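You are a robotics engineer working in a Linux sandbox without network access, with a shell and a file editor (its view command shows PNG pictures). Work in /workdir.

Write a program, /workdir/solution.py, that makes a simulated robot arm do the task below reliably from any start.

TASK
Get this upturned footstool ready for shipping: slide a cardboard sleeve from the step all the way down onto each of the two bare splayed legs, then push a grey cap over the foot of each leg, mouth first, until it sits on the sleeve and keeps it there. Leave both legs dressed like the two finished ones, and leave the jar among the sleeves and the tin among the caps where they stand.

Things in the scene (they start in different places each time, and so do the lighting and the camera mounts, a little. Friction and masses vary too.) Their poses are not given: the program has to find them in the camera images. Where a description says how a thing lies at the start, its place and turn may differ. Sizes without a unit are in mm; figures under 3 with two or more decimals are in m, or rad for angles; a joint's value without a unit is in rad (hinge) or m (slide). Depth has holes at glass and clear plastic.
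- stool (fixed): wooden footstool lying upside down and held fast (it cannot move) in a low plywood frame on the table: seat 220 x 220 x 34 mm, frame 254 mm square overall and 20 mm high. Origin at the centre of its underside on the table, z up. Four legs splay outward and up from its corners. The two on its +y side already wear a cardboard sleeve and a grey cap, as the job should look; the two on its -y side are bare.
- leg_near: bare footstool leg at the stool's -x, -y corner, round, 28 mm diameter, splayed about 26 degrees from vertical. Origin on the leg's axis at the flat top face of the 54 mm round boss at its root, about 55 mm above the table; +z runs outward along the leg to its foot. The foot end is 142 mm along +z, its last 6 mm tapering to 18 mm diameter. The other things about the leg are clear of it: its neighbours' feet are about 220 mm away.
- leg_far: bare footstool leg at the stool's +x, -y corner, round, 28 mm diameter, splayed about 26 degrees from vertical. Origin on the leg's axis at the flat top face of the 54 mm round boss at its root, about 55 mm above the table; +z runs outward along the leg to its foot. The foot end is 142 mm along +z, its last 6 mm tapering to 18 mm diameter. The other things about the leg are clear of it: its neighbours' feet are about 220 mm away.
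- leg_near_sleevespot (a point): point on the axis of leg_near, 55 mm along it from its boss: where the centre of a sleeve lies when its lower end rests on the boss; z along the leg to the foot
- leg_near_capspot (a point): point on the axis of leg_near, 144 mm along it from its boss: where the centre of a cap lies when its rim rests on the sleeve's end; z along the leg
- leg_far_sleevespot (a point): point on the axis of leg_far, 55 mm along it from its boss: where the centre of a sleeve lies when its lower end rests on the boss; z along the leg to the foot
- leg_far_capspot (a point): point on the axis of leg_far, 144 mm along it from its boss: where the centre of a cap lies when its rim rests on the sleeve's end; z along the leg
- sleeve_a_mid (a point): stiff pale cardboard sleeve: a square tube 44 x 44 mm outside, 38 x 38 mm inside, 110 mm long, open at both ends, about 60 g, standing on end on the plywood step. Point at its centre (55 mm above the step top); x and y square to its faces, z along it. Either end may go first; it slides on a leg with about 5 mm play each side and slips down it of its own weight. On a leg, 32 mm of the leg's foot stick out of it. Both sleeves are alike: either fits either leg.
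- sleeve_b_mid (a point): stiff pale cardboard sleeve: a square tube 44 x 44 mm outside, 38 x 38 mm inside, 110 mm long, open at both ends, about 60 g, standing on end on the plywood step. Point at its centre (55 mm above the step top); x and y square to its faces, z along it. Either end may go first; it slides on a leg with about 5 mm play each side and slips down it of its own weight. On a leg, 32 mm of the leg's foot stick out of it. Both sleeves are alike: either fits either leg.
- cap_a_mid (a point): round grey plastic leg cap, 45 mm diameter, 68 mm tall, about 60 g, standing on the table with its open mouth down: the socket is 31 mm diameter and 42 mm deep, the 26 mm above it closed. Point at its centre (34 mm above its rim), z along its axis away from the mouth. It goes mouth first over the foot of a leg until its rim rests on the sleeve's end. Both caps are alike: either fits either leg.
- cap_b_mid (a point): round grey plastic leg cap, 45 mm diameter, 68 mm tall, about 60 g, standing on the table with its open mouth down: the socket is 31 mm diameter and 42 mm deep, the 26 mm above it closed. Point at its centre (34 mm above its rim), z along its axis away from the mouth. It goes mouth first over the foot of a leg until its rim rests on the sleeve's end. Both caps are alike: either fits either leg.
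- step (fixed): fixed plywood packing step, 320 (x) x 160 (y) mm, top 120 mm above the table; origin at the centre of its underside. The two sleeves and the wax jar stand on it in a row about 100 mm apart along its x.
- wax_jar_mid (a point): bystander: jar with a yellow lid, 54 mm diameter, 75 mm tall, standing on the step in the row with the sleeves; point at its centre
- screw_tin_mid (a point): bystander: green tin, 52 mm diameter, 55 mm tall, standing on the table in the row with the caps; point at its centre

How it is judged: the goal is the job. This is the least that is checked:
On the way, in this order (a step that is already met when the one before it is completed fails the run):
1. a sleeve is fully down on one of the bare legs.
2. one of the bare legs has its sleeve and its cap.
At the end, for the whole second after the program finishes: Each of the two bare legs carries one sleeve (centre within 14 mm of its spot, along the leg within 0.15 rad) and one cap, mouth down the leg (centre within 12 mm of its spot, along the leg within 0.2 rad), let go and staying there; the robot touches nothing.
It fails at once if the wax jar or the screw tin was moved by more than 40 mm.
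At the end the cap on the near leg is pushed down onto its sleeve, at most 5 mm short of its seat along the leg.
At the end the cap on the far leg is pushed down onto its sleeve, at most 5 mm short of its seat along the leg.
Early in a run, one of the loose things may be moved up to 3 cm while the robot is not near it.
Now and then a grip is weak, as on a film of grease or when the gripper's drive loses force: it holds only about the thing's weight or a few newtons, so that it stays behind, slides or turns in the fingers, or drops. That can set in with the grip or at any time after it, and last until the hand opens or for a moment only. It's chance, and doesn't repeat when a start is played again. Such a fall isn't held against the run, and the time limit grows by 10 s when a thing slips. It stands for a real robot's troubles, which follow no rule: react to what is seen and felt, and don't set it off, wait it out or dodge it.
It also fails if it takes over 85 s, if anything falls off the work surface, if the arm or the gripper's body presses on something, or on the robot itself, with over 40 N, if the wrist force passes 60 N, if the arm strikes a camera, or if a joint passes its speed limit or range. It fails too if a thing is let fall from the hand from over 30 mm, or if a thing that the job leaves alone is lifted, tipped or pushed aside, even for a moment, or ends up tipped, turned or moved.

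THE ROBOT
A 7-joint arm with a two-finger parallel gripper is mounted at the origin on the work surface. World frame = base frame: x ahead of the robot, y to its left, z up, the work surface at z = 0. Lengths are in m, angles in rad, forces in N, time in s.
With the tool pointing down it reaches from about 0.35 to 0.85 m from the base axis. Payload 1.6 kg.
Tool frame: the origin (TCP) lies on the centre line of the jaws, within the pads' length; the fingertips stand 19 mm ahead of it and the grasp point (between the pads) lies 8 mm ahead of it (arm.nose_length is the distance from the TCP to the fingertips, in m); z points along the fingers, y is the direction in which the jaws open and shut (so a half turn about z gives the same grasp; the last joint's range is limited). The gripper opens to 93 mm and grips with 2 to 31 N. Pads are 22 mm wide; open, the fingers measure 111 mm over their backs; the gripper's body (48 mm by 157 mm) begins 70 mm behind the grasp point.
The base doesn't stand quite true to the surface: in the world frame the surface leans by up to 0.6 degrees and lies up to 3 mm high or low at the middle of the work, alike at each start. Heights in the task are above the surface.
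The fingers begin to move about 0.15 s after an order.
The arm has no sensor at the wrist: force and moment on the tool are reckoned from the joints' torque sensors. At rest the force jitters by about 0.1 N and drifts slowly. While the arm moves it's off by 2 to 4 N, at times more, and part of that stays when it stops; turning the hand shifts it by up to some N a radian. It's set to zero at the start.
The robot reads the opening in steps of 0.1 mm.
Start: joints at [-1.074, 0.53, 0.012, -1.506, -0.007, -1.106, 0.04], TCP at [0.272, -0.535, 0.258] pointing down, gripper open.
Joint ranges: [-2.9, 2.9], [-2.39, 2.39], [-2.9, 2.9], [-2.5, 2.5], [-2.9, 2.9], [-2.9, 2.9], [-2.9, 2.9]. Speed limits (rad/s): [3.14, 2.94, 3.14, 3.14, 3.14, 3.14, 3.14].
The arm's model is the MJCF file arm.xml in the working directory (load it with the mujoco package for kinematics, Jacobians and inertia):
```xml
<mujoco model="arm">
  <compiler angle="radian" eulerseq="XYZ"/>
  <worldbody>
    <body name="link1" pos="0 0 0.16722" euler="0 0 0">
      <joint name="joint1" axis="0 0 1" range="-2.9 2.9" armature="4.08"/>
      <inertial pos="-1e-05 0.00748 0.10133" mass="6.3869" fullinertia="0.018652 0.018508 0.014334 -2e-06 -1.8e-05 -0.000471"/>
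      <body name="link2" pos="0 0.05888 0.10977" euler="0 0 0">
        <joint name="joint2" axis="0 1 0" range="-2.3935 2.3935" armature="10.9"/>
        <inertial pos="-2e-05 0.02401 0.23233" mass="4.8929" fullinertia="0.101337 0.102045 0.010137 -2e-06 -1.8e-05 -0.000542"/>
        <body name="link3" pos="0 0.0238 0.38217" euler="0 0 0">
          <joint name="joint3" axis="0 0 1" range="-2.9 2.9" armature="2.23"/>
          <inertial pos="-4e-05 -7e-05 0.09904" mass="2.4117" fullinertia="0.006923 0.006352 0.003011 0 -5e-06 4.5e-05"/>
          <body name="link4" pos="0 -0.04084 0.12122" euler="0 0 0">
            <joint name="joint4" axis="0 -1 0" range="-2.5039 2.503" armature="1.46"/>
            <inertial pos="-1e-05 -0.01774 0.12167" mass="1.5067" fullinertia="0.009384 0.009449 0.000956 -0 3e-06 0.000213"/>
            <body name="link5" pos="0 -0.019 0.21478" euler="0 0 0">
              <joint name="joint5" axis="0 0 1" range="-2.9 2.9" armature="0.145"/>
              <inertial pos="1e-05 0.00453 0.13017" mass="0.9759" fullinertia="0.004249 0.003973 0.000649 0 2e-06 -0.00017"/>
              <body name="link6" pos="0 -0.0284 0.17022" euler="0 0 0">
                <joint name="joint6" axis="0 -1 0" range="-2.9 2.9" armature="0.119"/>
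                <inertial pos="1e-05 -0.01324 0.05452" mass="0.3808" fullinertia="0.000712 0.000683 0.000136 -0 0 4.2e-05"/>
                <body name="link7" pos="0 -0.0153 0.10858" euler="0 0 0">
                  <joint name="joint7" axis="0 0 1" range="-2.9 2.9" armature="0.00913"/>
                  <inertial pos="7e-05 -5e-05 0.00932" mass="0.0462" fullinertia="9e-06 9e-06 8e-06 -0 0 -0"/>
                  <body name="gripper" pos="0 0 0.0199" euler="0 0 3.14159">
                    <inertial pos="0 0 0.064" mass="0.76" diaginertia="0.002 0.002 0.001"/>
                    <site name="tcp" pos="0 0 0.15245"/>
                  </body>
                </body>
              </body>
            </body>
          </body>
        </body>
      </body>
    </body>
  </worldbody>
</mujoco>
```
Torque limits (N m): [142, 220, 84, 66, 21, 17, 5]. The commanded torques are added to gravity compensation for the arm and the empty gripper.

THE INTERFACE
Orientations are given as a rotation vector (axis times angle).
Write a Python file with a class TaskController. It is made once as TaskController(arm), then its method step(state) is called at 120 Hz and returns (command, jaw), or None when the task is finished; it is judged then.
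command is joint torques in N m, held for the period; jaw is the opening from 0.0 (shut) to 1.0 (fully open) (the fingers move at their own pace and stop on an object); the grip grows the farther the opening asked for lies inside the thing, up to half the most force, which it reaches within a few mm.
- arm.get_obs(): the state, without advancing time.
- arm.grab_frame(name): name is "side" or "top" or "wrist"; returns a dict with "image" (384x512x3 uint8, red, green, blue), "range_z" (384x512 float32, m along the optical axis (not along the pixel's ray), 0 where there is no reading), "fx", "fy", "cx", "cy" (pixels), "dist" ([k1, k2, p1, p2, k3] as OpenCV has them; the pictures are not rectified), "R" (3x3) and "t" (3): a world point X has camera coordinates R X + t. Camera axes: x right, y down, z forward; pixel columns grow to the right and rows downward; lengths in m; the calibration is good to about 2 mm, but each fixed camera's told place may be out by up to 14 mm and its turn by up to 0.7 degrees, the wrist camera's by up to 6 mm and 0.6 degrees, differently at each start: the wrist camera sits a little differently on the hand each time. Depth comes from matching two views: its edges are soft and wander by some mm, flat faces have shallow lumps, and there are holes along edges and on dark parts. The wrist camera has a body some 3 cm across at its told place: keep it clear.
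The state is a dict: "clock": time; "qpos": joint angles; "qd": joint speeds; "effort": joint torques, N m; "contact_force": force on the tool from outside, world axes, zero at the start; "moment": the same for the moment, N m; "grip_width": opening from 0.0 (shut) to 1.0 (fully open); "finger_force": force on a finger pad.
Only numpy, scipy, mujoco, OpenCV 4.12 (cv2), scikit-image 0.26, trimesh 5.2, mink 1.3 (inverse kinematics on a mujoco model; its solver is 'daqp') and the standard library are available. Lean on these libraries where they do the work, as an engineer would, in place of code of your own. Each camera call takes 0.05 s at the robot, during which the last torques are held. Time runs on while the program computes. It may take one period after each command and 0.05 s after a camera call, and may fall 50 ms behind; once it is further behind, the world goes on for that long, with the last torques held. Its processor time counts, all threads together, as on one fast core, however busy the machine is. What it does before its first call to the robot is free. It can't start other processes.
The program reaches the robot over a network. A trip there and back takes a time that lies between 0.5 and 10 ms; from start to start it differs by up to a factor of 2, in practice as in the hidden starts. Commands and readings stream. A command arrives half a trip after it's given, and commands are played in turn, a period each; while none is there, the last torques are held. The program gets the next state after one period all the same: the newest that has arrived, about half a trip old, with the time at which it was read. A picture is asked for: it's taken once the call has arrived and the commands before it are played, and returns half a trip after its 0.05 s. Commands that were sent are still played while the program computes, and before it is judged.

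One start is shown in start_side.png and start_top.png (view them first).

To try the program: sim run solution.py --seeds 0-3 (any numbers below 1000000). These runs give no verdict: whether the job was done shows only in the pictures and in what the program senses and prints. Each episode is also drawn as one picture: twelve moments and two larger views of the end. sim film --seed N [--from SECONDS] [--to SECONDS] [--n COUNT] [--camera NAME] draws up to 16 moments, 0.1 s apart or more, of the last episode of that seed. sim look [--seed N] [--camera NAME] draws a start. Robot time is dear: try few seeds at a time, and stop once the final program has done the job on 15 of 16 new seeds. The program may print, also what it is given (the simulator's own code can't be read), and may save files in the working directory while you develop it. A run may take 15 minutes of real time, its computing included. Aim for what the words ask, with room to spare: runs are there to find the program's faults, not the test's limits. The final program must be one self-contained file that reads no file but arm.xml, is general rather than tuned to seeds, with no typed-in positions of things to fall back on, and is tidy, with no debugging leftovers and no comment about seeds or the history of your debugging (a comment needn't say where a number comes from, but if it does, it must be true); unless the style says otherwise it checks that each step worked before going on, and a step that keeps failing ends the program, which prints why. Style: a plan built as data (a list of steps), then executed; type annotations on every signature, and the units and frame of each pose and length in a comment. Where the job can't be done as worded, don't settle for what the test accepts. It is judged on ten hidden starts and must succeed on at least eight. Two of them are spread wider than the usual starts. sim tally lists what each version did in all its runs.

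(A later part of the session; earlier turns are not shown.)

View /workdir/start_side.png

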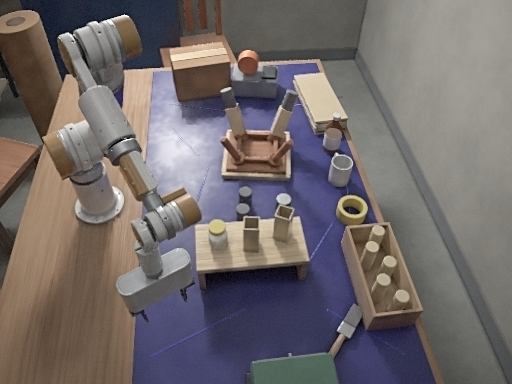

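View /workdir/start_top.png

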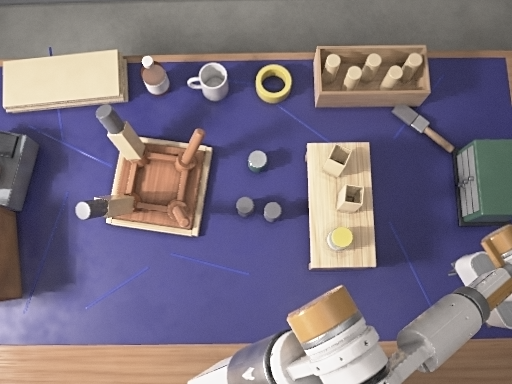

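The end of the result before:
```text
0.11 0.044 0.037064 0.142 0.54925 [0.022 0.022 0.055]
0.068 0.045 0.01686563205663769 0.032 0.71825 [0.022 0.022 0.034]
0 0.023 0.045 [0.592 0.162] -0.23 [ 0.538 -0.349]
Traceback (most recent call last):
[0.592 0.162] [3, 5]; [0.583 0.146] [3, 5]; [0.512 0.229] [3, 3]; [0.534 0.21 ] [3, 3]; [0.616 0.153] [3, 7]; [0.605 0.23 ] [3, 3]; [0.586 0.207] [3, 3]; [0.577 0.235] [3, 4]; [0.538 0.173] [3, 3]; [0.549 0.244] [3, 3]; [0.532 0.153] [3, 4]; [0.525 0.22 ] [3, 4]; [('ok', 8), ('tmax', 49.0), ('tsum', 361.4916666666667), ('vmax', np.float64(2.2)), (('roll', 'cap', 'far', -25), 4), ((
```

```bash
cd /workdir && wc -l solution.py && sim tally | tail -30 && sim run solution.py --seeds 100-103
```

```bash
cd /workdir && sed -n 1,620p solution.py
```

```bash
cd /workdir && sed -n 620,1300p solution.py
```

```text
1290 solution.py
version 1, dev/cap0.py: 1 runs, on seeds 0; peak wrist force 0 N, highest fall 0 mm, largest shift of a thing to be left alone 0 mm
version 2, dev/cap0.py: 11 runs, on seeds 1-11; peak wrist force 0 N, highest fall 0 mm, largest shift of a thing to be left alone 0 mm
version 3, dev/cap1.py: 2 runs, on seeds 0-1; peak wrist force 1 N, highest fall 0 mm, largest shift of a thing to be left alone 0 mm
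version 4, dev/run.py: 1 runs, on seeds 0; peak wrist force 17 N, highest fall 0 mm, largest shift of a thing to be left alone 0 mm
version 5, dev/run.py: 4 runs, on seeds 1-4; peak wrist force 15 N, highest fall 0 mm, largest shift of a thing to be left alone 0 mm
version 6, dev/run.py: 2 runs, on seeds 5-6; peak wrist force 5 N, highest fall 227 mm, largest shift of a thing to be left alone 14 mm
version 7, dev/run.py: 2 runs, on seeds 5,7; peak wrist force 13 N, highest fall 112 mm, largest shift of a thing to be left alone 15 mm
version 8, dev/run.py: 4 runs, on seeds 8-11; peak wrist force 16 N, highest fall 214 mm, largest shift of a thing to be left alone 0 mm
version 9, dev/run.py: 4 runs, on seeds 10-13; peak wrist force 15 N, highest fall 220 mm, largest shift of a thing to be left alone 15 mm
version 10, dev/run.py: 4 runs, on seeds 5,9,14-15; peak wrist force 13 N, highest fall 148 mm, largest shift of a thing to be left alone 2 mm
version 11, dev/run.py: 8 runs, on seeds 16-23; peak wrist force 17 N, highest fall 0 mm, largest shift of a thing to be left alone 0 mm
The program as it stands hasn't run.
seed 100: ran (60.81 s, 0.69 s of it while the program computed)
  peaks (forces smoothed over 0.04 s; joint_speed as a share of its limit): {'wrist_N': 11.93, 'joint_speed': 0.7}
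  printed:
     19.4 s  the sleeve is on the far leg, -0.7 mm from its seat and 0.02 rad off the leg's axis
     31.1 s  the sleeve is on the near leg, -0.7 mm from its seat and 0.04 rad off the leg's axis
     42.1 s  the cap is on the far leg, -0.3 mm from its seat and 0.02 rad off the leg's axis
     49.8 s  pick the cap for the near leg: it slid 0 mm and turned 0.01 rad in a grip of 8 N
     59.3 s  the cap is on the near leg, -0.5 mm from its seat and 0.02 rad off the leg's axis
     59.4 s  both legs are dressed
seed 101: ran (55.63 s, 0.38 s of it while the program computed)
  peaks (forces smoothed over 0.04 s; joint_speed as a share of its limit): {'wrist_N': 15.11, 'joint_speed': 0.7}
  printed:
     19.7 s  the sleeve is on the far leg, -1.6 mm from its seat and 0.01 rad off the leg's axis
     31.9 s  the sleeve is on the near leg, -2.6 mm from its seat and 0.06 rad off the leg's axis
     42.5 s  the cap is on the far leg, -0.3 mm from its seat and 0.01 rad off the leg's axis
     54.2 s  the cap is on the near leg, -0.6 mm from its seat and 0.06 rad off the leg's axis
     54.2 s  both legs are dressed
seed 102: ran (53.08 s, 0.72 s of it while the program computed)
  peaks (forces smoothed over 0.04 s; joint_speed as a share of its limit): {'wrist_N': 12.0, 'joint_speed': 0.7}
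  printed:
     18.6 s  the sleeve is on the far leg, -1.2 mm from its seat and 0.03 rad off the leg's axis
     30.5 s  the sleeve is on the near leg, -1.6 mm from its seat and 0.01 rad off the leg's axis
     41.8 s  the cap is on the far leg, -0.7 mm from its seat and 0.01 rad off the leg's axis
     51.6 s  the cap is on the near leg, -0.5 mm from its seat and 0.07 rad off the leg's axis
     51.7 s  both legs are dressed
seed 103: ran (51.95 s, 0.38 s of it while the program computed)
  peaks (forces smoothed over 0.04 s; joint_speed as a share of its limit): {'wrist_N': 12.18, 'joint_speed': 0.7}
  printed:
     18.7 s  the sleeve is on the far leg, -1.4 mm from its seat and 0.03 rad off the leg's axis
     29.6 s  the sleeve is on the near leg, -1.4 mm from its seat and 0.02 rad off the leg's axis
     40.4 s  the cap is on the far leg, -0.7 mm from its seat and 0.01 rad off the leg's axis
     50.5 s  the cap is on the near leg, -0.2 mm from its seat and 0.10 rad off the leg's axis
     50.5 s  both legs are dressed
seed 100 drawn, picture: /workdir/pics/film_47_100.png
seed 101 drawn, picture: /workdir/pics/film_47_101.png
seed 102 drawn, picture: /workdir/pics/film_47_102.png
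seed 103 drawn, picture: /workdir/pics/film_47_103.png
4 run
```

```text
"""Dress the two bare legs of an upturned footstool, each with a sleeve and then a cap.

The top camera gives the rough layout. Three wrist pictures of the bare legs then give both the
legs and the wrist camera's true mount. Every part is found with the wrist camera, measured again
in the fingers, slid on under a force guard and looked at once more after it is let go.

Every length is in m, angle in rad, force in N and time in s. A Pose is a 4x4 transform that takes
a frame's points into its parent frame. The frames are:
  world   the robot's base: x ahead, y left, z up
  tool    origin at the TCP, z along the fingers, y along the jaws' travel, x toward the camera
  camera  x right, y down, z forward
  part    origin at its centre, z along it from the end that goes on first to the trailing end
  stool   origin at the centre of its underside, z up, the bare legs on its -y side
  leg     origin at the centre of the foot's end, z outward along the leg, x up its slope
"""
from __future__ import annotations

import itertools
from collections import Counter
from collections.abc import Callable, Generator, Sequence
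from dataclasses import dataclass
from functools import partial
from typing import Any

import cv2
import mink
import mujoco
import numpy as np
import trimesh
from scipy import ndimage
from scipy.interpolate import CubicSpline
from scipy.optimize import least_squares
from scipy.spatial import cKDTree
from scipy.spatial.distance import cdist
from scipy.spatial.transform import Rotation
from skimage.feature import peak_local_max

Array = np.ndarray
Pose = np.ndarray
Command = tuple[Array, float]  # joint torques (N m), jaw opening (0..1)
Motion = Generator[Command, None, Any]  # yields one command per period

PERIOD = 1 / 120  # s
UP = np.array([0.0, 0.0, 1.0])  # world

# The things on the table; heights are above the table.
STEP_SIZE = np.array([0.320, 0.160])  # m, long and short side
STEP_HEIGHT = 0.120  # m
STOOL_HALF_WIDTH = 0.127  # m, of its frame
STOOL_RAIL_HEIGHT = 0.056  # m, of the rails between the bosses
FOOT_SPREAD = 0.114  # m, from the stool's centre to a foot along its x and along its y
FOOT_HEIGHT = 0.183  # m
LEG_SPLAY = np.radians(26)  # rad from vertical
LEG_LENGTH = 0.142  # m, boss to foot
LEG_RADIUS = 0.014  # m
FOOT_RADIUS = 0.009  # m, at the end of the taper
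FOOT_TAPER = 0.006  # m, along the leg
CEILING = 0.260  # m, world z that clears everything in the work area
REACH = (0.27, 0.9)  # m from the base axis, between which things are looked for

# The gripper, in the tool frame.
JAW_TRAVEL = 0.093  # m
JAW_NARROW = 0.058  # m, opening with which a part is approached
JAW_RELEASE = 0.070  # m, opening with which a part is let go
GRASP_POINT = np.array([0.0, 0.0, 0.008])  # m
FINGERTIP = 0.019  # m along z
PALM = -0.062  # m along z, where the gripper's body begins
FIRM_GRIP = 12.0  # N on a pad, below which a grip counts as weak

MAX_LEAN = np.radians(43)  # rad of the hand from vertical when it takes a part
MAX_TURN = 0.55  # rad that a part may have turned in the fingers and still be used
STANDOFF = 0.010  # m along the leg between a part and the foot before it is slid on
DRAW_BACK = 0.07  # m by which the hand leaves a part to look at it
MAX_FAILURES = 4  # of one step, before the program gives up


class Failed(Exception):
    """A step did not do its work; the message says why."""


class Dropped(Failed):
    """The part is no longer between the fingers."""


# ---------------------------------------------------------------------------------- geometry

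def make_pose(position: Sequence[float] | Array = (0, 0, 0), axes: str = "z",
              angles: Sequence[float] = (0,)) -> Pose:
    """Pose at a position (m, parent frame), turned by Euler angles (rad, scipy's axes)."""
    pose = np.eye(4)
    pose[:3, :3] = Rotation.from_euler(axes, np.squeeze(angles)).as_matrix()
    pose[:3, 3] = position
    return pose


def shifted(pose: Pose, offset: Array) -> Pose:
    """The pose moved by an offset (m) given in its parent frame."""
    moved = pose.copy()
    moved[:3, 3] += offset
    return moved


def to_parent(pose: Pose, points: Array) -> Array:
    """Points (m) given in the pose's frame, expressed in its parent frame."""
    return points @ pose[:3, :3].T + pose[:3, 3]


def to_local(pose: Pose, points: Array) -> Array:
    """Points (m) given in the pose's parent frame, expressed in its own."""
    return (points - pose[:3, 3]) @ pose[:3, :3]


def axis_angle(first: Pose, second: Pose) -> float:
    """Angle (rad) between the z axes of two poses in one frame."""
    return float(np.arccos(np.clip(first[:3, 2] @ second[:3, 2], -1, 1)))


def pose_grid(turns: Sequence[Pose], positions: Array) -> Array:
    """Every turn at every position (m, in the turns' parent frame), as an N x 4 x 4 array."""
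    poses = np.repeat(np.array(turns), len(positions), axis=0)
    poses[:, :3, 3] += np.tile(positions, (len(turns), 1))
    return poses


def lattice(*axes: Sequence[float] | Array) -> Array:
    """All combinations of the given coordinates, one point per row."""
    return np.stack(np.meshgrid(*axes, indexing="ij"), axis=-1).reshape(-1, len(axes))


def thinned(points: Array, count: int) -> Array:
    """At most `count` of the points, evenly picked."""
    return points[::len(points) // count + 1]


def within_reach(points: Array) -> Array:
    """Which world points (m) lie ahead of the robot at a distance at which it can work."""
    distance = np.hypot(points[:, 0], points[:, 1])
    return (points[:, 0] > 0.15) & (distance > REACH[0]) & (distance < REACH[1])


def upright_tool(yaw: float, lean: float) -> Pose:
    """Tool pointing down (world), its x at `yaw`, its back leaning toward its x (both rad)."""
    return make_pose(axes="ZXY", angles=(yaw, np.pi, -lean))


def above(tool: Pose, height: float) -> Pose:
    """A tool pose (world) raised by a height (m) in the plane between its fingers."""
    return shifted(tool, height * (UP - tool[2, 1] * tool[:3, 1]))


def backed_off(tool: Pose, distance: float) -> Pose:
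    """A tool pose (world) drawn back along its fingers by a distance (m)."""
    return shifted(tool, -distance * tool[:3, 2])


def split_turn(tool: Pose) -> tuple[float, Array]:
    """A tool pose (world) as a yaw and a tilt vector (rad).

    The yaw is the one within half a turn of the tool's bearing from the base, so that yaws can
    be interpolated without winding the last joint past its stop.
    """
    axis = np.cross(-UP, tool[:3, 2])
    tilt = axis / np.sinc(np.arccos(np.clip(-tool[2, 2], -1, 1)) / np.pi)
    heading = Rotation.from_rotvec(-tilt).apply(tool[:3, 0])
    bearing = np.arctan2(tool[1, 3], tool[0, 3])
    yaw = np.arctan2(heading[1], heading[0])
    return bearing + (yaw - bearing + np.pi) % (2 * np.pi) - np.pi, tilt


def between(start: Pose, end: Pose, share: float) -> Pose:
    """The tool pose (world) a share of the way along a straight move."""
    (yaw0, tilt0), (yaw1, tilt1) = split_turn(start), split_turn(end)
    pose = upright_tool(yaw0 + share * (yaw1 - yaw0), 0.0)
    pose[:3, :3] = Rotation.from_rotvec(tilt0 + share * (tilt1 - tilt0)).as_matrix() @ pose[:3, :3]
    return shifted(pose, start[:3, 3] + share * (end[:3, 3] - start[:3, 3]))


@dataclass(frozen=True)
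class HeightMap:
    """The highest point over each cell of a square of the table (world frame, m)."""

    corner: Array  # x, y of cell (0, 0)
    cell: float  # side of a cell
    heights: Array  # indexed [x, y]; zero where there is no point

    @classmethod
    def of(cls, points: Array, centre: Array, reach: float, cell: float) -> HeightMap:
        """Map world points (m) within a reach (m) of a centre onto cells of the given size (m)."""
        size = int(2 * reach / cell) + 1
        index = np.rint((points[:, :2] - centre[:2] + reach) / cell).astype(int)
        inside = ((index >= 0) & (index < size)).all(axis=1)
        heights = np.zeros((size, size), np.float32)
        np.maximum.at(heights, tuple(index[inside].T), points[inside, 2].astype(np.float32))
        return cls(centre[:2] - reach, cell, heights)

    def index(self, points: Array) -> tuple[Array, ...]:
        """Indices of the cells under world points (m)."""
        index = np.rint((points[..., :2] - self.corner) / self.cell).astype(int)
        return tuple(np.moveaxis(index.clip(0, len(self.heights) - 1), -1, 0))

    def places(self, index: Array) -> Array:
        """World points on top of the cells with the given N x 2 indices."""
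        return np.c_[self.corner + index * self.cell, self.heights[tuple(index.T)]]

    def grown(self, radius: float) -> Array:
        """The heights with everything widened by a radius (m)."""
        size = 2 * round(radius / self.cell) + 1
        return cv2.dilate(self.heights, cv2.getStructuringElement(cv2.MORPH_ELLIPSE, (size, size)))


# ------------------------------------------------------------------------------------- parts

@dataclass(frozen=True, eq=False)
class Part:
    """A kind of part."""

    name: str
    length: float  # m along its z
    width: float  # m across, where it is gripped
    seat: float  # m from the boss to its centre when it is on
    square: bool
    push: float  # N with which it is pressed home
    slack: float  # m that it may be seen short of its seat
    points: Array  # m, spread at random over its surface, in the part frame
    normals: Array  # outward at those points, in the part frame
    area: float  # m^2 of surface

    @classmethod
    def revolved(cls, name: str, profile: list[tuple[float, float]], seat: float, square: bool,
                 push: float, slack: float) -> Part:
        """Build a part from its outline: (half width, z) pairs in m, in the part frame."""
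        outline = np.array(profile)
        mesh = trimesh.creation.revolve(outline * [np.sqrt(2) if square else 1, 1],
                                        sections=4 if square else 48)
        mesh.apply_transform(make_pose(angles=[np.pi / 4]))
        points, faces = trimesh.sample.sample_surface(mesh, 12000, seed=0)
        half_width, half_length = outline.max(axis=0)
        return cls(name, 2 * half_length, 2 * half_width, seat, square, push, slack,
                   np.array(points), mesh.face_normals[faces], mesh.area)

    def rolls(self, count: int) -> Array:
        """Turns (rad) about its z that look different: `count` for a square part, else one."""
        return np.arange(count if self.square else 1) * np.pi / 2 / count

    def covers(self, pose: Pose, points: Array, margin: float) -> Array:
        """Which points (m, in the pose's parent frame) lie within a margin (m) of its hull."""
        local = to_local(pose, points)
        across = np.linalg.norm(local[:, :2], ord=np.inf if self.square else 2, axis=1)
        return (across < self.width / 2 + margin) & (abs(local[:, 2]) < self.length / 2 + margin)

    def seated(self, roll: float, short: float = 0.0) -> Pose:
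        """Its pose in the leg frame, turned by `roll` (rad), `short` (m) of its seat."""
        return make_pose((0, 0, self.seat - LEG_LENGTH + short), angles=[roll])

    @property
    def min_opening(self) -> float:
        """Opening (m) of the jaws below which they cannot be holding it."""
        return self.width - 0.006

    @property
    def stroke(self) -> float:
        """How far (m) it slides from meeting the foot to its seat."""
        return LEG_LENGTH - self.seat + self.length / 2


SLEEVE = Part.revolved(
    "sleeve", [(0.019, -0.055), (0.022, -0.055), (0.022, 0.055), (0.019, 0.055), (0.019, -0.055)],
    seat=0.055, square=True, push=7.0, slack=0.005)
CAP = Part.revolved(
    "cap", [(0, 0.008), (0.0155, 0.008), (0.0155, -0.034), (0.0225, -0.034), (0.0225, 0.034),
            (0, 0.034)],
    seat=0.144, square=False, push=12.0, slack=0.0025)
CAP_OVERHANG = CAP.seat + CAP.length / 2 - LEG_LENGTH  # m by which a seated cap tops the foot


# ------------------------------------------------------------------------------------ vision

class View:
    """One rectified picture; `pose` is the camera in the world, `depth` is NaN where unsure."""

    def __init__(self, frame: dict[str, Any], correction: Pose, edge: float) -> None:
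        """`correction` is the camera's true pose in the frame it is told to have.

        Readings are dropped where the depth jumps by more than the share `edge` of itself.
        """
        self.focal = np.array([frame["fx"], frame["fy"]], np.float32)  # pixels
        self.centre = np.array([frame["cx"], frame["cy"]], np.float32)  # pixels
        told = np.eye(4)
        told[:3, :3], told[:3, 3] = frame["R"], frame["t"]
        self.pose = np.linalg.inv(told) @ correction

        raw = frame["range_z"]
        rows, columns = raw.shape
        matrix = np.array([[frame["fx"], 0, frame["cx"]], [0, frame["fy"], frame["cy"]], [0, 0, 1]])
        maps = cv2.initUndistortRectifyMap(matrix, np.asarray(frame["dist"]), None, matrix,
                                           (columns, rows), cv2.CV_32FC1)
        self.image = cv2.remap(frame["image"], *maps, cv2.INTER_LINEAR)
        depth = cv2.remap(np.where(raw > 0, raw, cv2.medianBlur(raw, 3)), *maps, cv2.INTER_LINEAR)
        jump = cv2.morphologyEx(depth, cv2.MORPH_GRADIENT, np.ones((3, 3), np.uint8))
        self.depth = np.where(jump < edge * depth, depth, np.nan)
        x = (np.arange(columns) - self.centre[0]) / self.focal[0] * self.depth
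        y = (np.arange(rows)[:, None] - self.centre[1]) / self.focal[1] * self.depth
        self.points = to_parent(self.pose, np.dstack([x, y, self.depth]))  # world, m
        self.valid = np.isfinite(self.depth)

    def probe(self, points: Array) -> tuple[Array, tuple[Array, Array]]:
        """How far (m) the seen surface lies behind world points (NaN: unseen), and their pixels."""
        local = to_local(self.pose.astype(np.float32), points)
        ahead = np.maximum(local[..., 2], 1e-3)
        column, row = (np.rint(local[..., k] / ahead * self.focal[k] + self.centre[k]).astype(int)
                       for k in (0, 1))
        pixel = row.clip(0, self.depth.shape[0] - 1), column.clip(0, self.depth.shape[1] - 1)
        inside = (pixel[0] == row) & (pixel[1] == column)
        return np.where(inside, self.depth[pixel] - ahead, np.nan), pixel

    def hand_mask(self, tool: Pose) -> Array:
        """Pixels on or beside the empty gripper, given the tool's pose in the world."""
        local = to_local(tool, self.points)
        hand = (local[..., 2] < FINGERTIP + 0.012) & (local[..., 0] < 0.04)
        return cv2.dilate(hand.astype(np.uint8), np.ones((9, 9), np.uint8)) > 0


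# Which of a part's shifts (0-2) and turns (3-5), in its own frame, a fit may change.
STANDING, GRIPPED, FREE = [0, 1, 2, 5], [0, 2, 4], [0, 1, 2, 3, 4, 5]


def evidence(part: Part, poses: Array, view: View, mask: Array, samples: int,
             tolerance: float) -> tuple[Array, Array]:
    """How well each of N poses (world) of a part explains a picture, as two areas (m^2).
< truncated lines 330-353 >
...KDTree(surface, balanced_tree=False)
    damping = np.diag([1, 1, 1, 1e-3, 1e-3, 1e-3])[np.ix_(freedom, freedom)]
    for gate in np.geomspace(0.010, 0.004, 9):  # m
        local = to_local(pose, cloud)
        distance, nearest = tree.query(local, distance_upper_bound=gate)
        near = np.isfinite(distance)
        local, distance, nearest = local[near], distance[near, None], nearest[near]
        offset = local - surface[nearest]
        direction = np.where(distance > 0.0025, offset / (distance + 1e-9), normals[nearest])
        error = np.einsum("nk,nk->n", offset, direction)
        jacobian = np.c_[direction, np.cross(local, direction)][:, freedom]
        weighted = jacobian.T / (1 + (3 * error / gate) ** 2)
        change = np.zeros(6)
        change[freedom] = np.linalg.solve(weighted @ jacobian + damping, weighted @ error)
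        pose = pose @ make_pose(change[:3], "xyz", change[3:])
    return pose


def best_match(part: Part, guesses: Array, view: View, mask: Array, freedom: list[int], tries: int,
               plausible: Callable[[Pose], bool] | None = None) -> Pose | None:
    """Refine the `tries` likeliest of N guessed poses (world) and return the best, if any holds."""
    def score(seen: Array, missing: Array) -> Array:
        return seen - 1.5 * missing

    scores = score(*evidence(part, guesses, view, mask, 200, 0.005))
    cloud = view.points[mask & view.valid]
    slides = pose_grid([np.eye(4)], np.linspace(-0.006, 0.006, 25)[:, None] * UP)  # part frame
    best, best_score = None, 0.0
    for _ in range(min(tries, len(guesses))):
        guess = guesses[scores.argmax()]
        alike = ((np.linalg.norm(guesses[:, :3, 3] - guess[:3, 3], axis=1) < 0.015)
                 & (guesses[:, :3, 2] @ guess[:3, 2] > 0.9))
        scores[alike] = -np.inf
        pose = refine(part, guess, view, cloud, freedom)
        # The walls say nothing of how far along its axis the part is, but its outline does.
        outline = score(*evidence(part, pose @ slides, view, mask, 6000, 0.0025))
        pose = pose @ slides[outline >= outline.max() - 3e-5].mean(axis=0)
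        (seen,), (missing,) = evidence(part, pose[None], view, mask, 3000, 0.0025)
        sound = seen > 6e-4 and missing < 0.1 * seen and (plausible is None or plausible(pose))
        if sound and score(seen, missing) > best_score:
            best, best_score = pose, score(seen, missing)
    return best


def fit_plane(points: Array) -> Array:
    """(a, b, c) of the plane z = a x + b y + c (world, m) on which most of the points lie."""
    return least_squares(height_above, np.zeros(3), args=(points,), loss="cauchy", f_scale=0.004).x


def height_above(plane: Array, points: Array) -> Array:
    """Height (m) of world points over a plane from fit_plane."""
    return points[..., 2] - points[..., :2] @ plane[:2] - plane[2]


def leg_pose(foot: Array, splay: float, bearing: float) -> Pose:
    """Leg frame in the world, from its foot (m) and how far and which way it leans (rad)."""
    return make_pose(foot, "ZYZ", (bearing, splay, np.pi))


def leg_distance(leg: Pose, points: Array) -> Array:
    """Signed distance (m) of world points from the shaft and foot of a bare leg (world)."""
    local = to_local(leg, points)
    across, along = np.hypot(local[..., 0], local[..., 1]), local[..., 2]
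    slope = np.arctan2(LEG_RADIUS - FOOT_RADIUS, FOOT_TAPER)
    taper = (across - FOOT_RADIUS) * np.cos(slope) + along * np.sin(slope)
    return np.maximum.reduce([across - LEG_RADIUS, along, taper])


def stool_legs(stool: Pose) -> dict[str, Pose]:
    """Nominal leg frames (world) of a stool at a pose (world), the bare ones first."""
    corners = {"near": (-1, -1), "far": (1, -1), "near finished": (-1, 1), "far finished": (1, 1)}
    return {name: stool @ leg_pose(np.array([x * FOOT_SPREAD, y * FOOT_SPREAD, FOOT_HEIGHT]),
                                   LEG_SPLAY, np.arctan2(y, x))
            for name, (x, y) in corners.items()}


def find_stool(relief: HeightMap) -> Pose:
    """The stool's pose (world): where the ridges of its four legs fit a height map best."""
    tops = [lattice([-0.04, 0.04], [-0.04, 0.04], [0.036])]  # m, stool frame: the seat, the legs
    for name, leg in stool_legs(np.eye(4)).items():
        along = [0.035, -0.025, -0.075] if "finished" in name else [-0.005, -0.04, -0.075]
        tops.append(to_parent(leg, lattice([0.012], [0.0], along)))
    tree = cKDTree(relief.places(np.argwhere(relief.heights > 0.02)))

    def misfit(place: Array) -> Array:
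        """Distances (m) of the model from the map, for a place x, y (m), yaw (rad) in the world."""
        model = to_parent(make_pose((*place[:2], 0), angles=place[2:]), np.vstack(tops))
        return np.minimum(tree.query(model)[0], 0.04)

    peaks = relief.places(peak_local_max(ndimage.gaussian_filter(relief.grown(0.008), 1.5),
                                         min_distance=8, threshold_abs=0.16))[:, :2]
    guesses = []
    for first, second in itertools.permutations(peaks, 2):  # as the two finished legs
        along = (second - first) / np.linalg.norm(second - first)
        centre = (first + second) / 2 + FOOT_SPREAD * np.array([along[1], -along[0]])
        guesses.append(np.r_[centre, np.arctan2(along[1], along[0])])
    if guesses:
        likeliest = guesses[np.argmin([misfit(guess).sum() for guess in guesses])]
        fit = least_squares(misfit, likeliest, x_scale=[1, 1, 8], max_nfev=15)
        if fit.fun.mean() < 0.012:
            return make_pose((*fit.x[:2], 0), angles=fit.x[2:])
    raise Failed("the top camera does not show the stool")


def find_step(relief: HeightMap) -> Pose:
    """The step's pose (world): the patch at its height that has its size."""
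    level = relief.heights > STEP_HEIGHT - 0.02
    labels, count = ndimage.label(ndimage.binary_opening(level, iterations=2))
    for label in range(1, count + 1):
        patch = relief.places(np.argwhere(labels == label))[:, :2].astype(np.float32)
        centre, size, angle = cv2.minAreaRect(patch)
        if abs(np.sort(size)[::-1] - STEP_SIZE).max() < 0.05:
            return make_pose((*centre, 0), angles=[np.radians(angle + 90 * (size[1] > size[0]))])
    raise Failed("the top camera does not show the step")


def calibrate(views: list[View], legs: list[Pose]) -> tuple[Pose, Array, list[Pose]]:
    """Make wrist pictures of the table and the bare legs agree with one another.

    Takes rough leg frames (world). Returns the camera's true pose in its told frame, the table's
    plane (world) and the leg frames (world).
    """
    clouds = [to_local(view.pose, view.points[view.valid][::3]) for view in views]  # camera frames
    values = np.zeros(9)  # the camera's shift and turn, the plane, then five for each leg
    tall = np.vstack([view.points[abs(view.points[..., 2] - FOOT_HEIGHT) < 0.02] for view in views])
    for leg in legs:
        foot = tall[np.linalg.norm(tall - leg[:3, 3], axis=1) < 0.06]
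        if len(foot) < 100:
            raise Failed("the wrist camera does not show both bare feet")
        centre = np.median(foot, axis=0) - 0.007 * leg[:3, 0] + 0.008 * leg[:3, 2]
        values = np.r_[values, centre, LEG_SPLAY, np.arctan2(leg[1, 2], leg[0, 2])]

    def correction(values: Array) -> Pose:
        return make_pose(values[:3], "xyz", values[3:6])

    def frames(values: Array) -> list[Pose]:
        return [leg_pose(row[:3], *row[3:]) for row in values[9:].reshape(-1, 5)]

    def errors(values: Array, groups: list[list[Array]]) -> Array:
        mount = correction(values)
        table, *shafts = (np.vstack([to_parent(view.pose @ mount, points)
                                     for view, points in zip(views, group)]) for group in groups)
        return np.concatenate([height_above(values[6:9], table),
                               *map(leg_distance, frames(values), shafts)])

    for gate in (0.016, 0.008, 0.004, 0.002):  # m, within which a point is taken to belong
        groups: list[list[Array]] = [[] for _ in range(1 + len(legs))]  # table, then each leg
        for view, cloud in zip(views, clouds):
            world = to_parent(view.pose @ correction(values), cloud)
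            groups[0].append(thinned(cloud[abs(height_above(values[6:9], world)) < gate], 300))
            high = world[:, 2] > STOOL_RAIL_HEIGHT + 0.02
            for group, leg in zip(groups[1:], frames(values)):
                group.append(thinned(cloud[high][abs(leg_distance(leg, world[high])) < gate], 600))
        values = least_squares(errors, values, args=(groups,), max_nfev=4).x
    if abs(values[:6]).max() > 0.03 or abs(values[12::5] - LEG_SPLAY).max() > 0.05:
        raise Failed("the pictures of the legs do not agree")
    return correction(values), values[6:9], frames(values)


class Scene:
    """What is known of the table and the things on it; all in the world frame, m."""

    def __init__(self, top: View) -> None:
        self.first_top = top
        self.top_error = np.zeros(3)  # what must be added to the top camera's points
        self.table = np.zeros(3)  # plane, as from fit_plane
        relief = self.relief(top)
        self.stool, self.step = find_stool(relief), find_step(relief)
        self.legs = stool_legs(self.stool)
        self.worn = list(itertools.product((SLEEVE, CAP), ("near finished", "far finished")))
        self.obstacles = relief.places(np.argwhere(relief.heights > 0.03))  # points
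        self.spots: dict[Part, list[Array]] = {}  # where to look for each kind, likeliest first

    def anchor(self, table: Array, near: Pose, far: Pose) -> None:
        """Adopt the measured table and bare legs, and shift what the top camera gave to suit."""
        along = far[:3, 3] - near[:3, 3]
        turn = make_pose(angles=[np.arctan2(along[1], along[0])])
        centre = (near[:3, 3] + far[:3, 3]) / 2 + FOOT_SPREAD * turn[:3, 1]
        centre[2] -= height_above(table, centre)
        self.top_error = (centre - self.stool[:3, 3]) * (1 - UP)
        self.table, self.stool = table, shifted(turn, centre)
        self.legs = stool_legs(self.stool) | {"near": near, "far": far}
        self.step = shifted(self.step, self.top_error)
        self.obstacles = self.obstacles + self.top_error
        self.list_spots(self.first_top)

    def over_step(self, points: Array, margin: float) -> Array:
        """Which points lie over or under the step, widened by a margin (m)."""
        return (abs(to_local(self.step, points)[:, :2]) < STEP_SIZE / 2 + margin).all(axis=1)

    def fixed(self, points: Array, margin: float) -> Array:
        """Which points, within a margin (m), are the table, step, stool or what its legs wear."""
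        height = height_above(self.table, points) - margin
        over_stool = (abs(to_local(self.stool, points)[:, :2]) < STOOL_HALF_WIDTH + margin).all(1)
        fixed = ((height < 0) | (self.over_step(points, 0.015) & (height < STEP_HEIGHT))
                 | (over_stool & (height < STOOL_RAIL_HEIGHT + 0.005)))
        for leg in self.legs.values():
            fixed |= leg_distance(leg, points) < 2 * margin - 0.005
        for part, name in self.worn:
            fixed |= part.covers(self.legs[name] @ part.seated(np.pi / 4), points, margin + 0.009)
        return fixed

    def relief(self, top: View) -> HeightMap:
        """Height map of the arm's reach from a picture of the top camera."""
        points = top.points[top.valid] + self.top_error
        points = points[within_reach(points) & (points[:, 2] < CEILING)]
        table = fit_plane(thinned(points[abs(points[:, 2]) < 0.04], 1500))
        points[:, 2] = height_above(table, points)
        raw = HeightMap.of(points, np.zeros(2), REACH[1], 0.004)
        return HeightMap(raw.corner, raw.cell, ndimage.grey_closing(raw.heights, size=3))

    def lumps(self, top: View) -> Array:
        """Tops of the loose things in a picture of the top camera."""
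        relief = self.relief(top)
        cells = np.argwhere(relief.heights > 0.012)
        places = relief.places(cells)
        rise = np.zeros_like(relief.heights)
        rise[tuple(cells.T)] = ((places[:, 2] - STEP_HEIGHT * self.over_step(places, 0.015))
                                * ~self.fixed(places, 0.015))
        filled = ndimage.grey_closing(rise ** 2, size=7)  # a sleeve is hollow
        smooth = ndimage.gaussian_filter(filled, 0.012 / relief.cell)
        peaks = peak_local_max(smooth, footprint=np.ones((5, 5)), min_distance=11, p_norm=2,
                               threshold_abs=0.018 ** 2)
        return np.c_[relief.places(peaks)[:, :2], relief.grown(0.016)[tuple(peaks.T)]]

    def changes(self, top: View) -> Array:
        """Middles of the patches that have risen and changed colour since the first picture."""
        recoloured = cv2.absdiff(top.image, self.first_top.image).max(axis=-1) > 25
        risen = ~(top.depth > self.first_top.depth - 0.012)
        arm = ndimage.binary_dilation(top.points[..., 2] > CEILING + 0.02, iterations=9)
        changed = ndimage.binary_opening(recoloured & risen & ~arm, iterations=2)
        labels, count = ndimage.label(changed)
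        middles = []
        for label in range(1, count + 1):
            points = top.points[(labels == label) & top.valid] + self.top_error
            points = points[within_reach(points) & ~self.fixed(points, 0.01)]
            if len(points) > 30:
                middles.append(np.median(points, axis=0))
        return np.reshape(middles, (-1, 3))

    def list_spots(self, top: View) -> None:
        """List where to look for parts, from a picture of the top camera.

        Whatever has appeared since the first picture comes first. After that, sleeves are sought
        on the step (the jar with its bright lid last) and caps between the step and the stool.
        """
        new, old = self.changes(top), self.lumps(top)
        old = old[(cdist(old[:, :2], new[:, :2]) > 0.03).all(axis=1)]
        on_step = self.over_step(old, 0.0)
        points = top.points[top.valid] + self.top_error
        saturation = cv2.cvtColor(top.image, cv2.COLOR_RGB2HSV)[..., 1][top.valid]
        middle = (self.stool[:3, 3] + self.step[:3, 3]) / 2

        def colourfulness(spot: Array) -> float:
            nearest = np.argpartition(np.linalg.norm(points - spot, axis=1), 100)[:100]
            return saturation[nearest].mean()

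        sleeves = sorted(old[on_step], key=colourfulness)
        aside = np.linalg.norm((old - middle)[:, :2], axis=1)
        caps = [old[k] for k in np.argsort(aside) if not on_step[k] and aside[k] < 0.26]
        self.spots = {SLEEVE: [*new, *sleeves], CAP: [*new, *caps]}

    def put_on(self, part: Part, leg: str, taken_from: Array) -> None:
        """Note that a leg wears a part, and stop looking where that part was."""
        self.worn.append((part, leg))
        for spots in self.spots.values():
            spots[:] = [spot for spot in spots if np.linalg.norm((spot - taken_from)[:2]) > 0.03]
```

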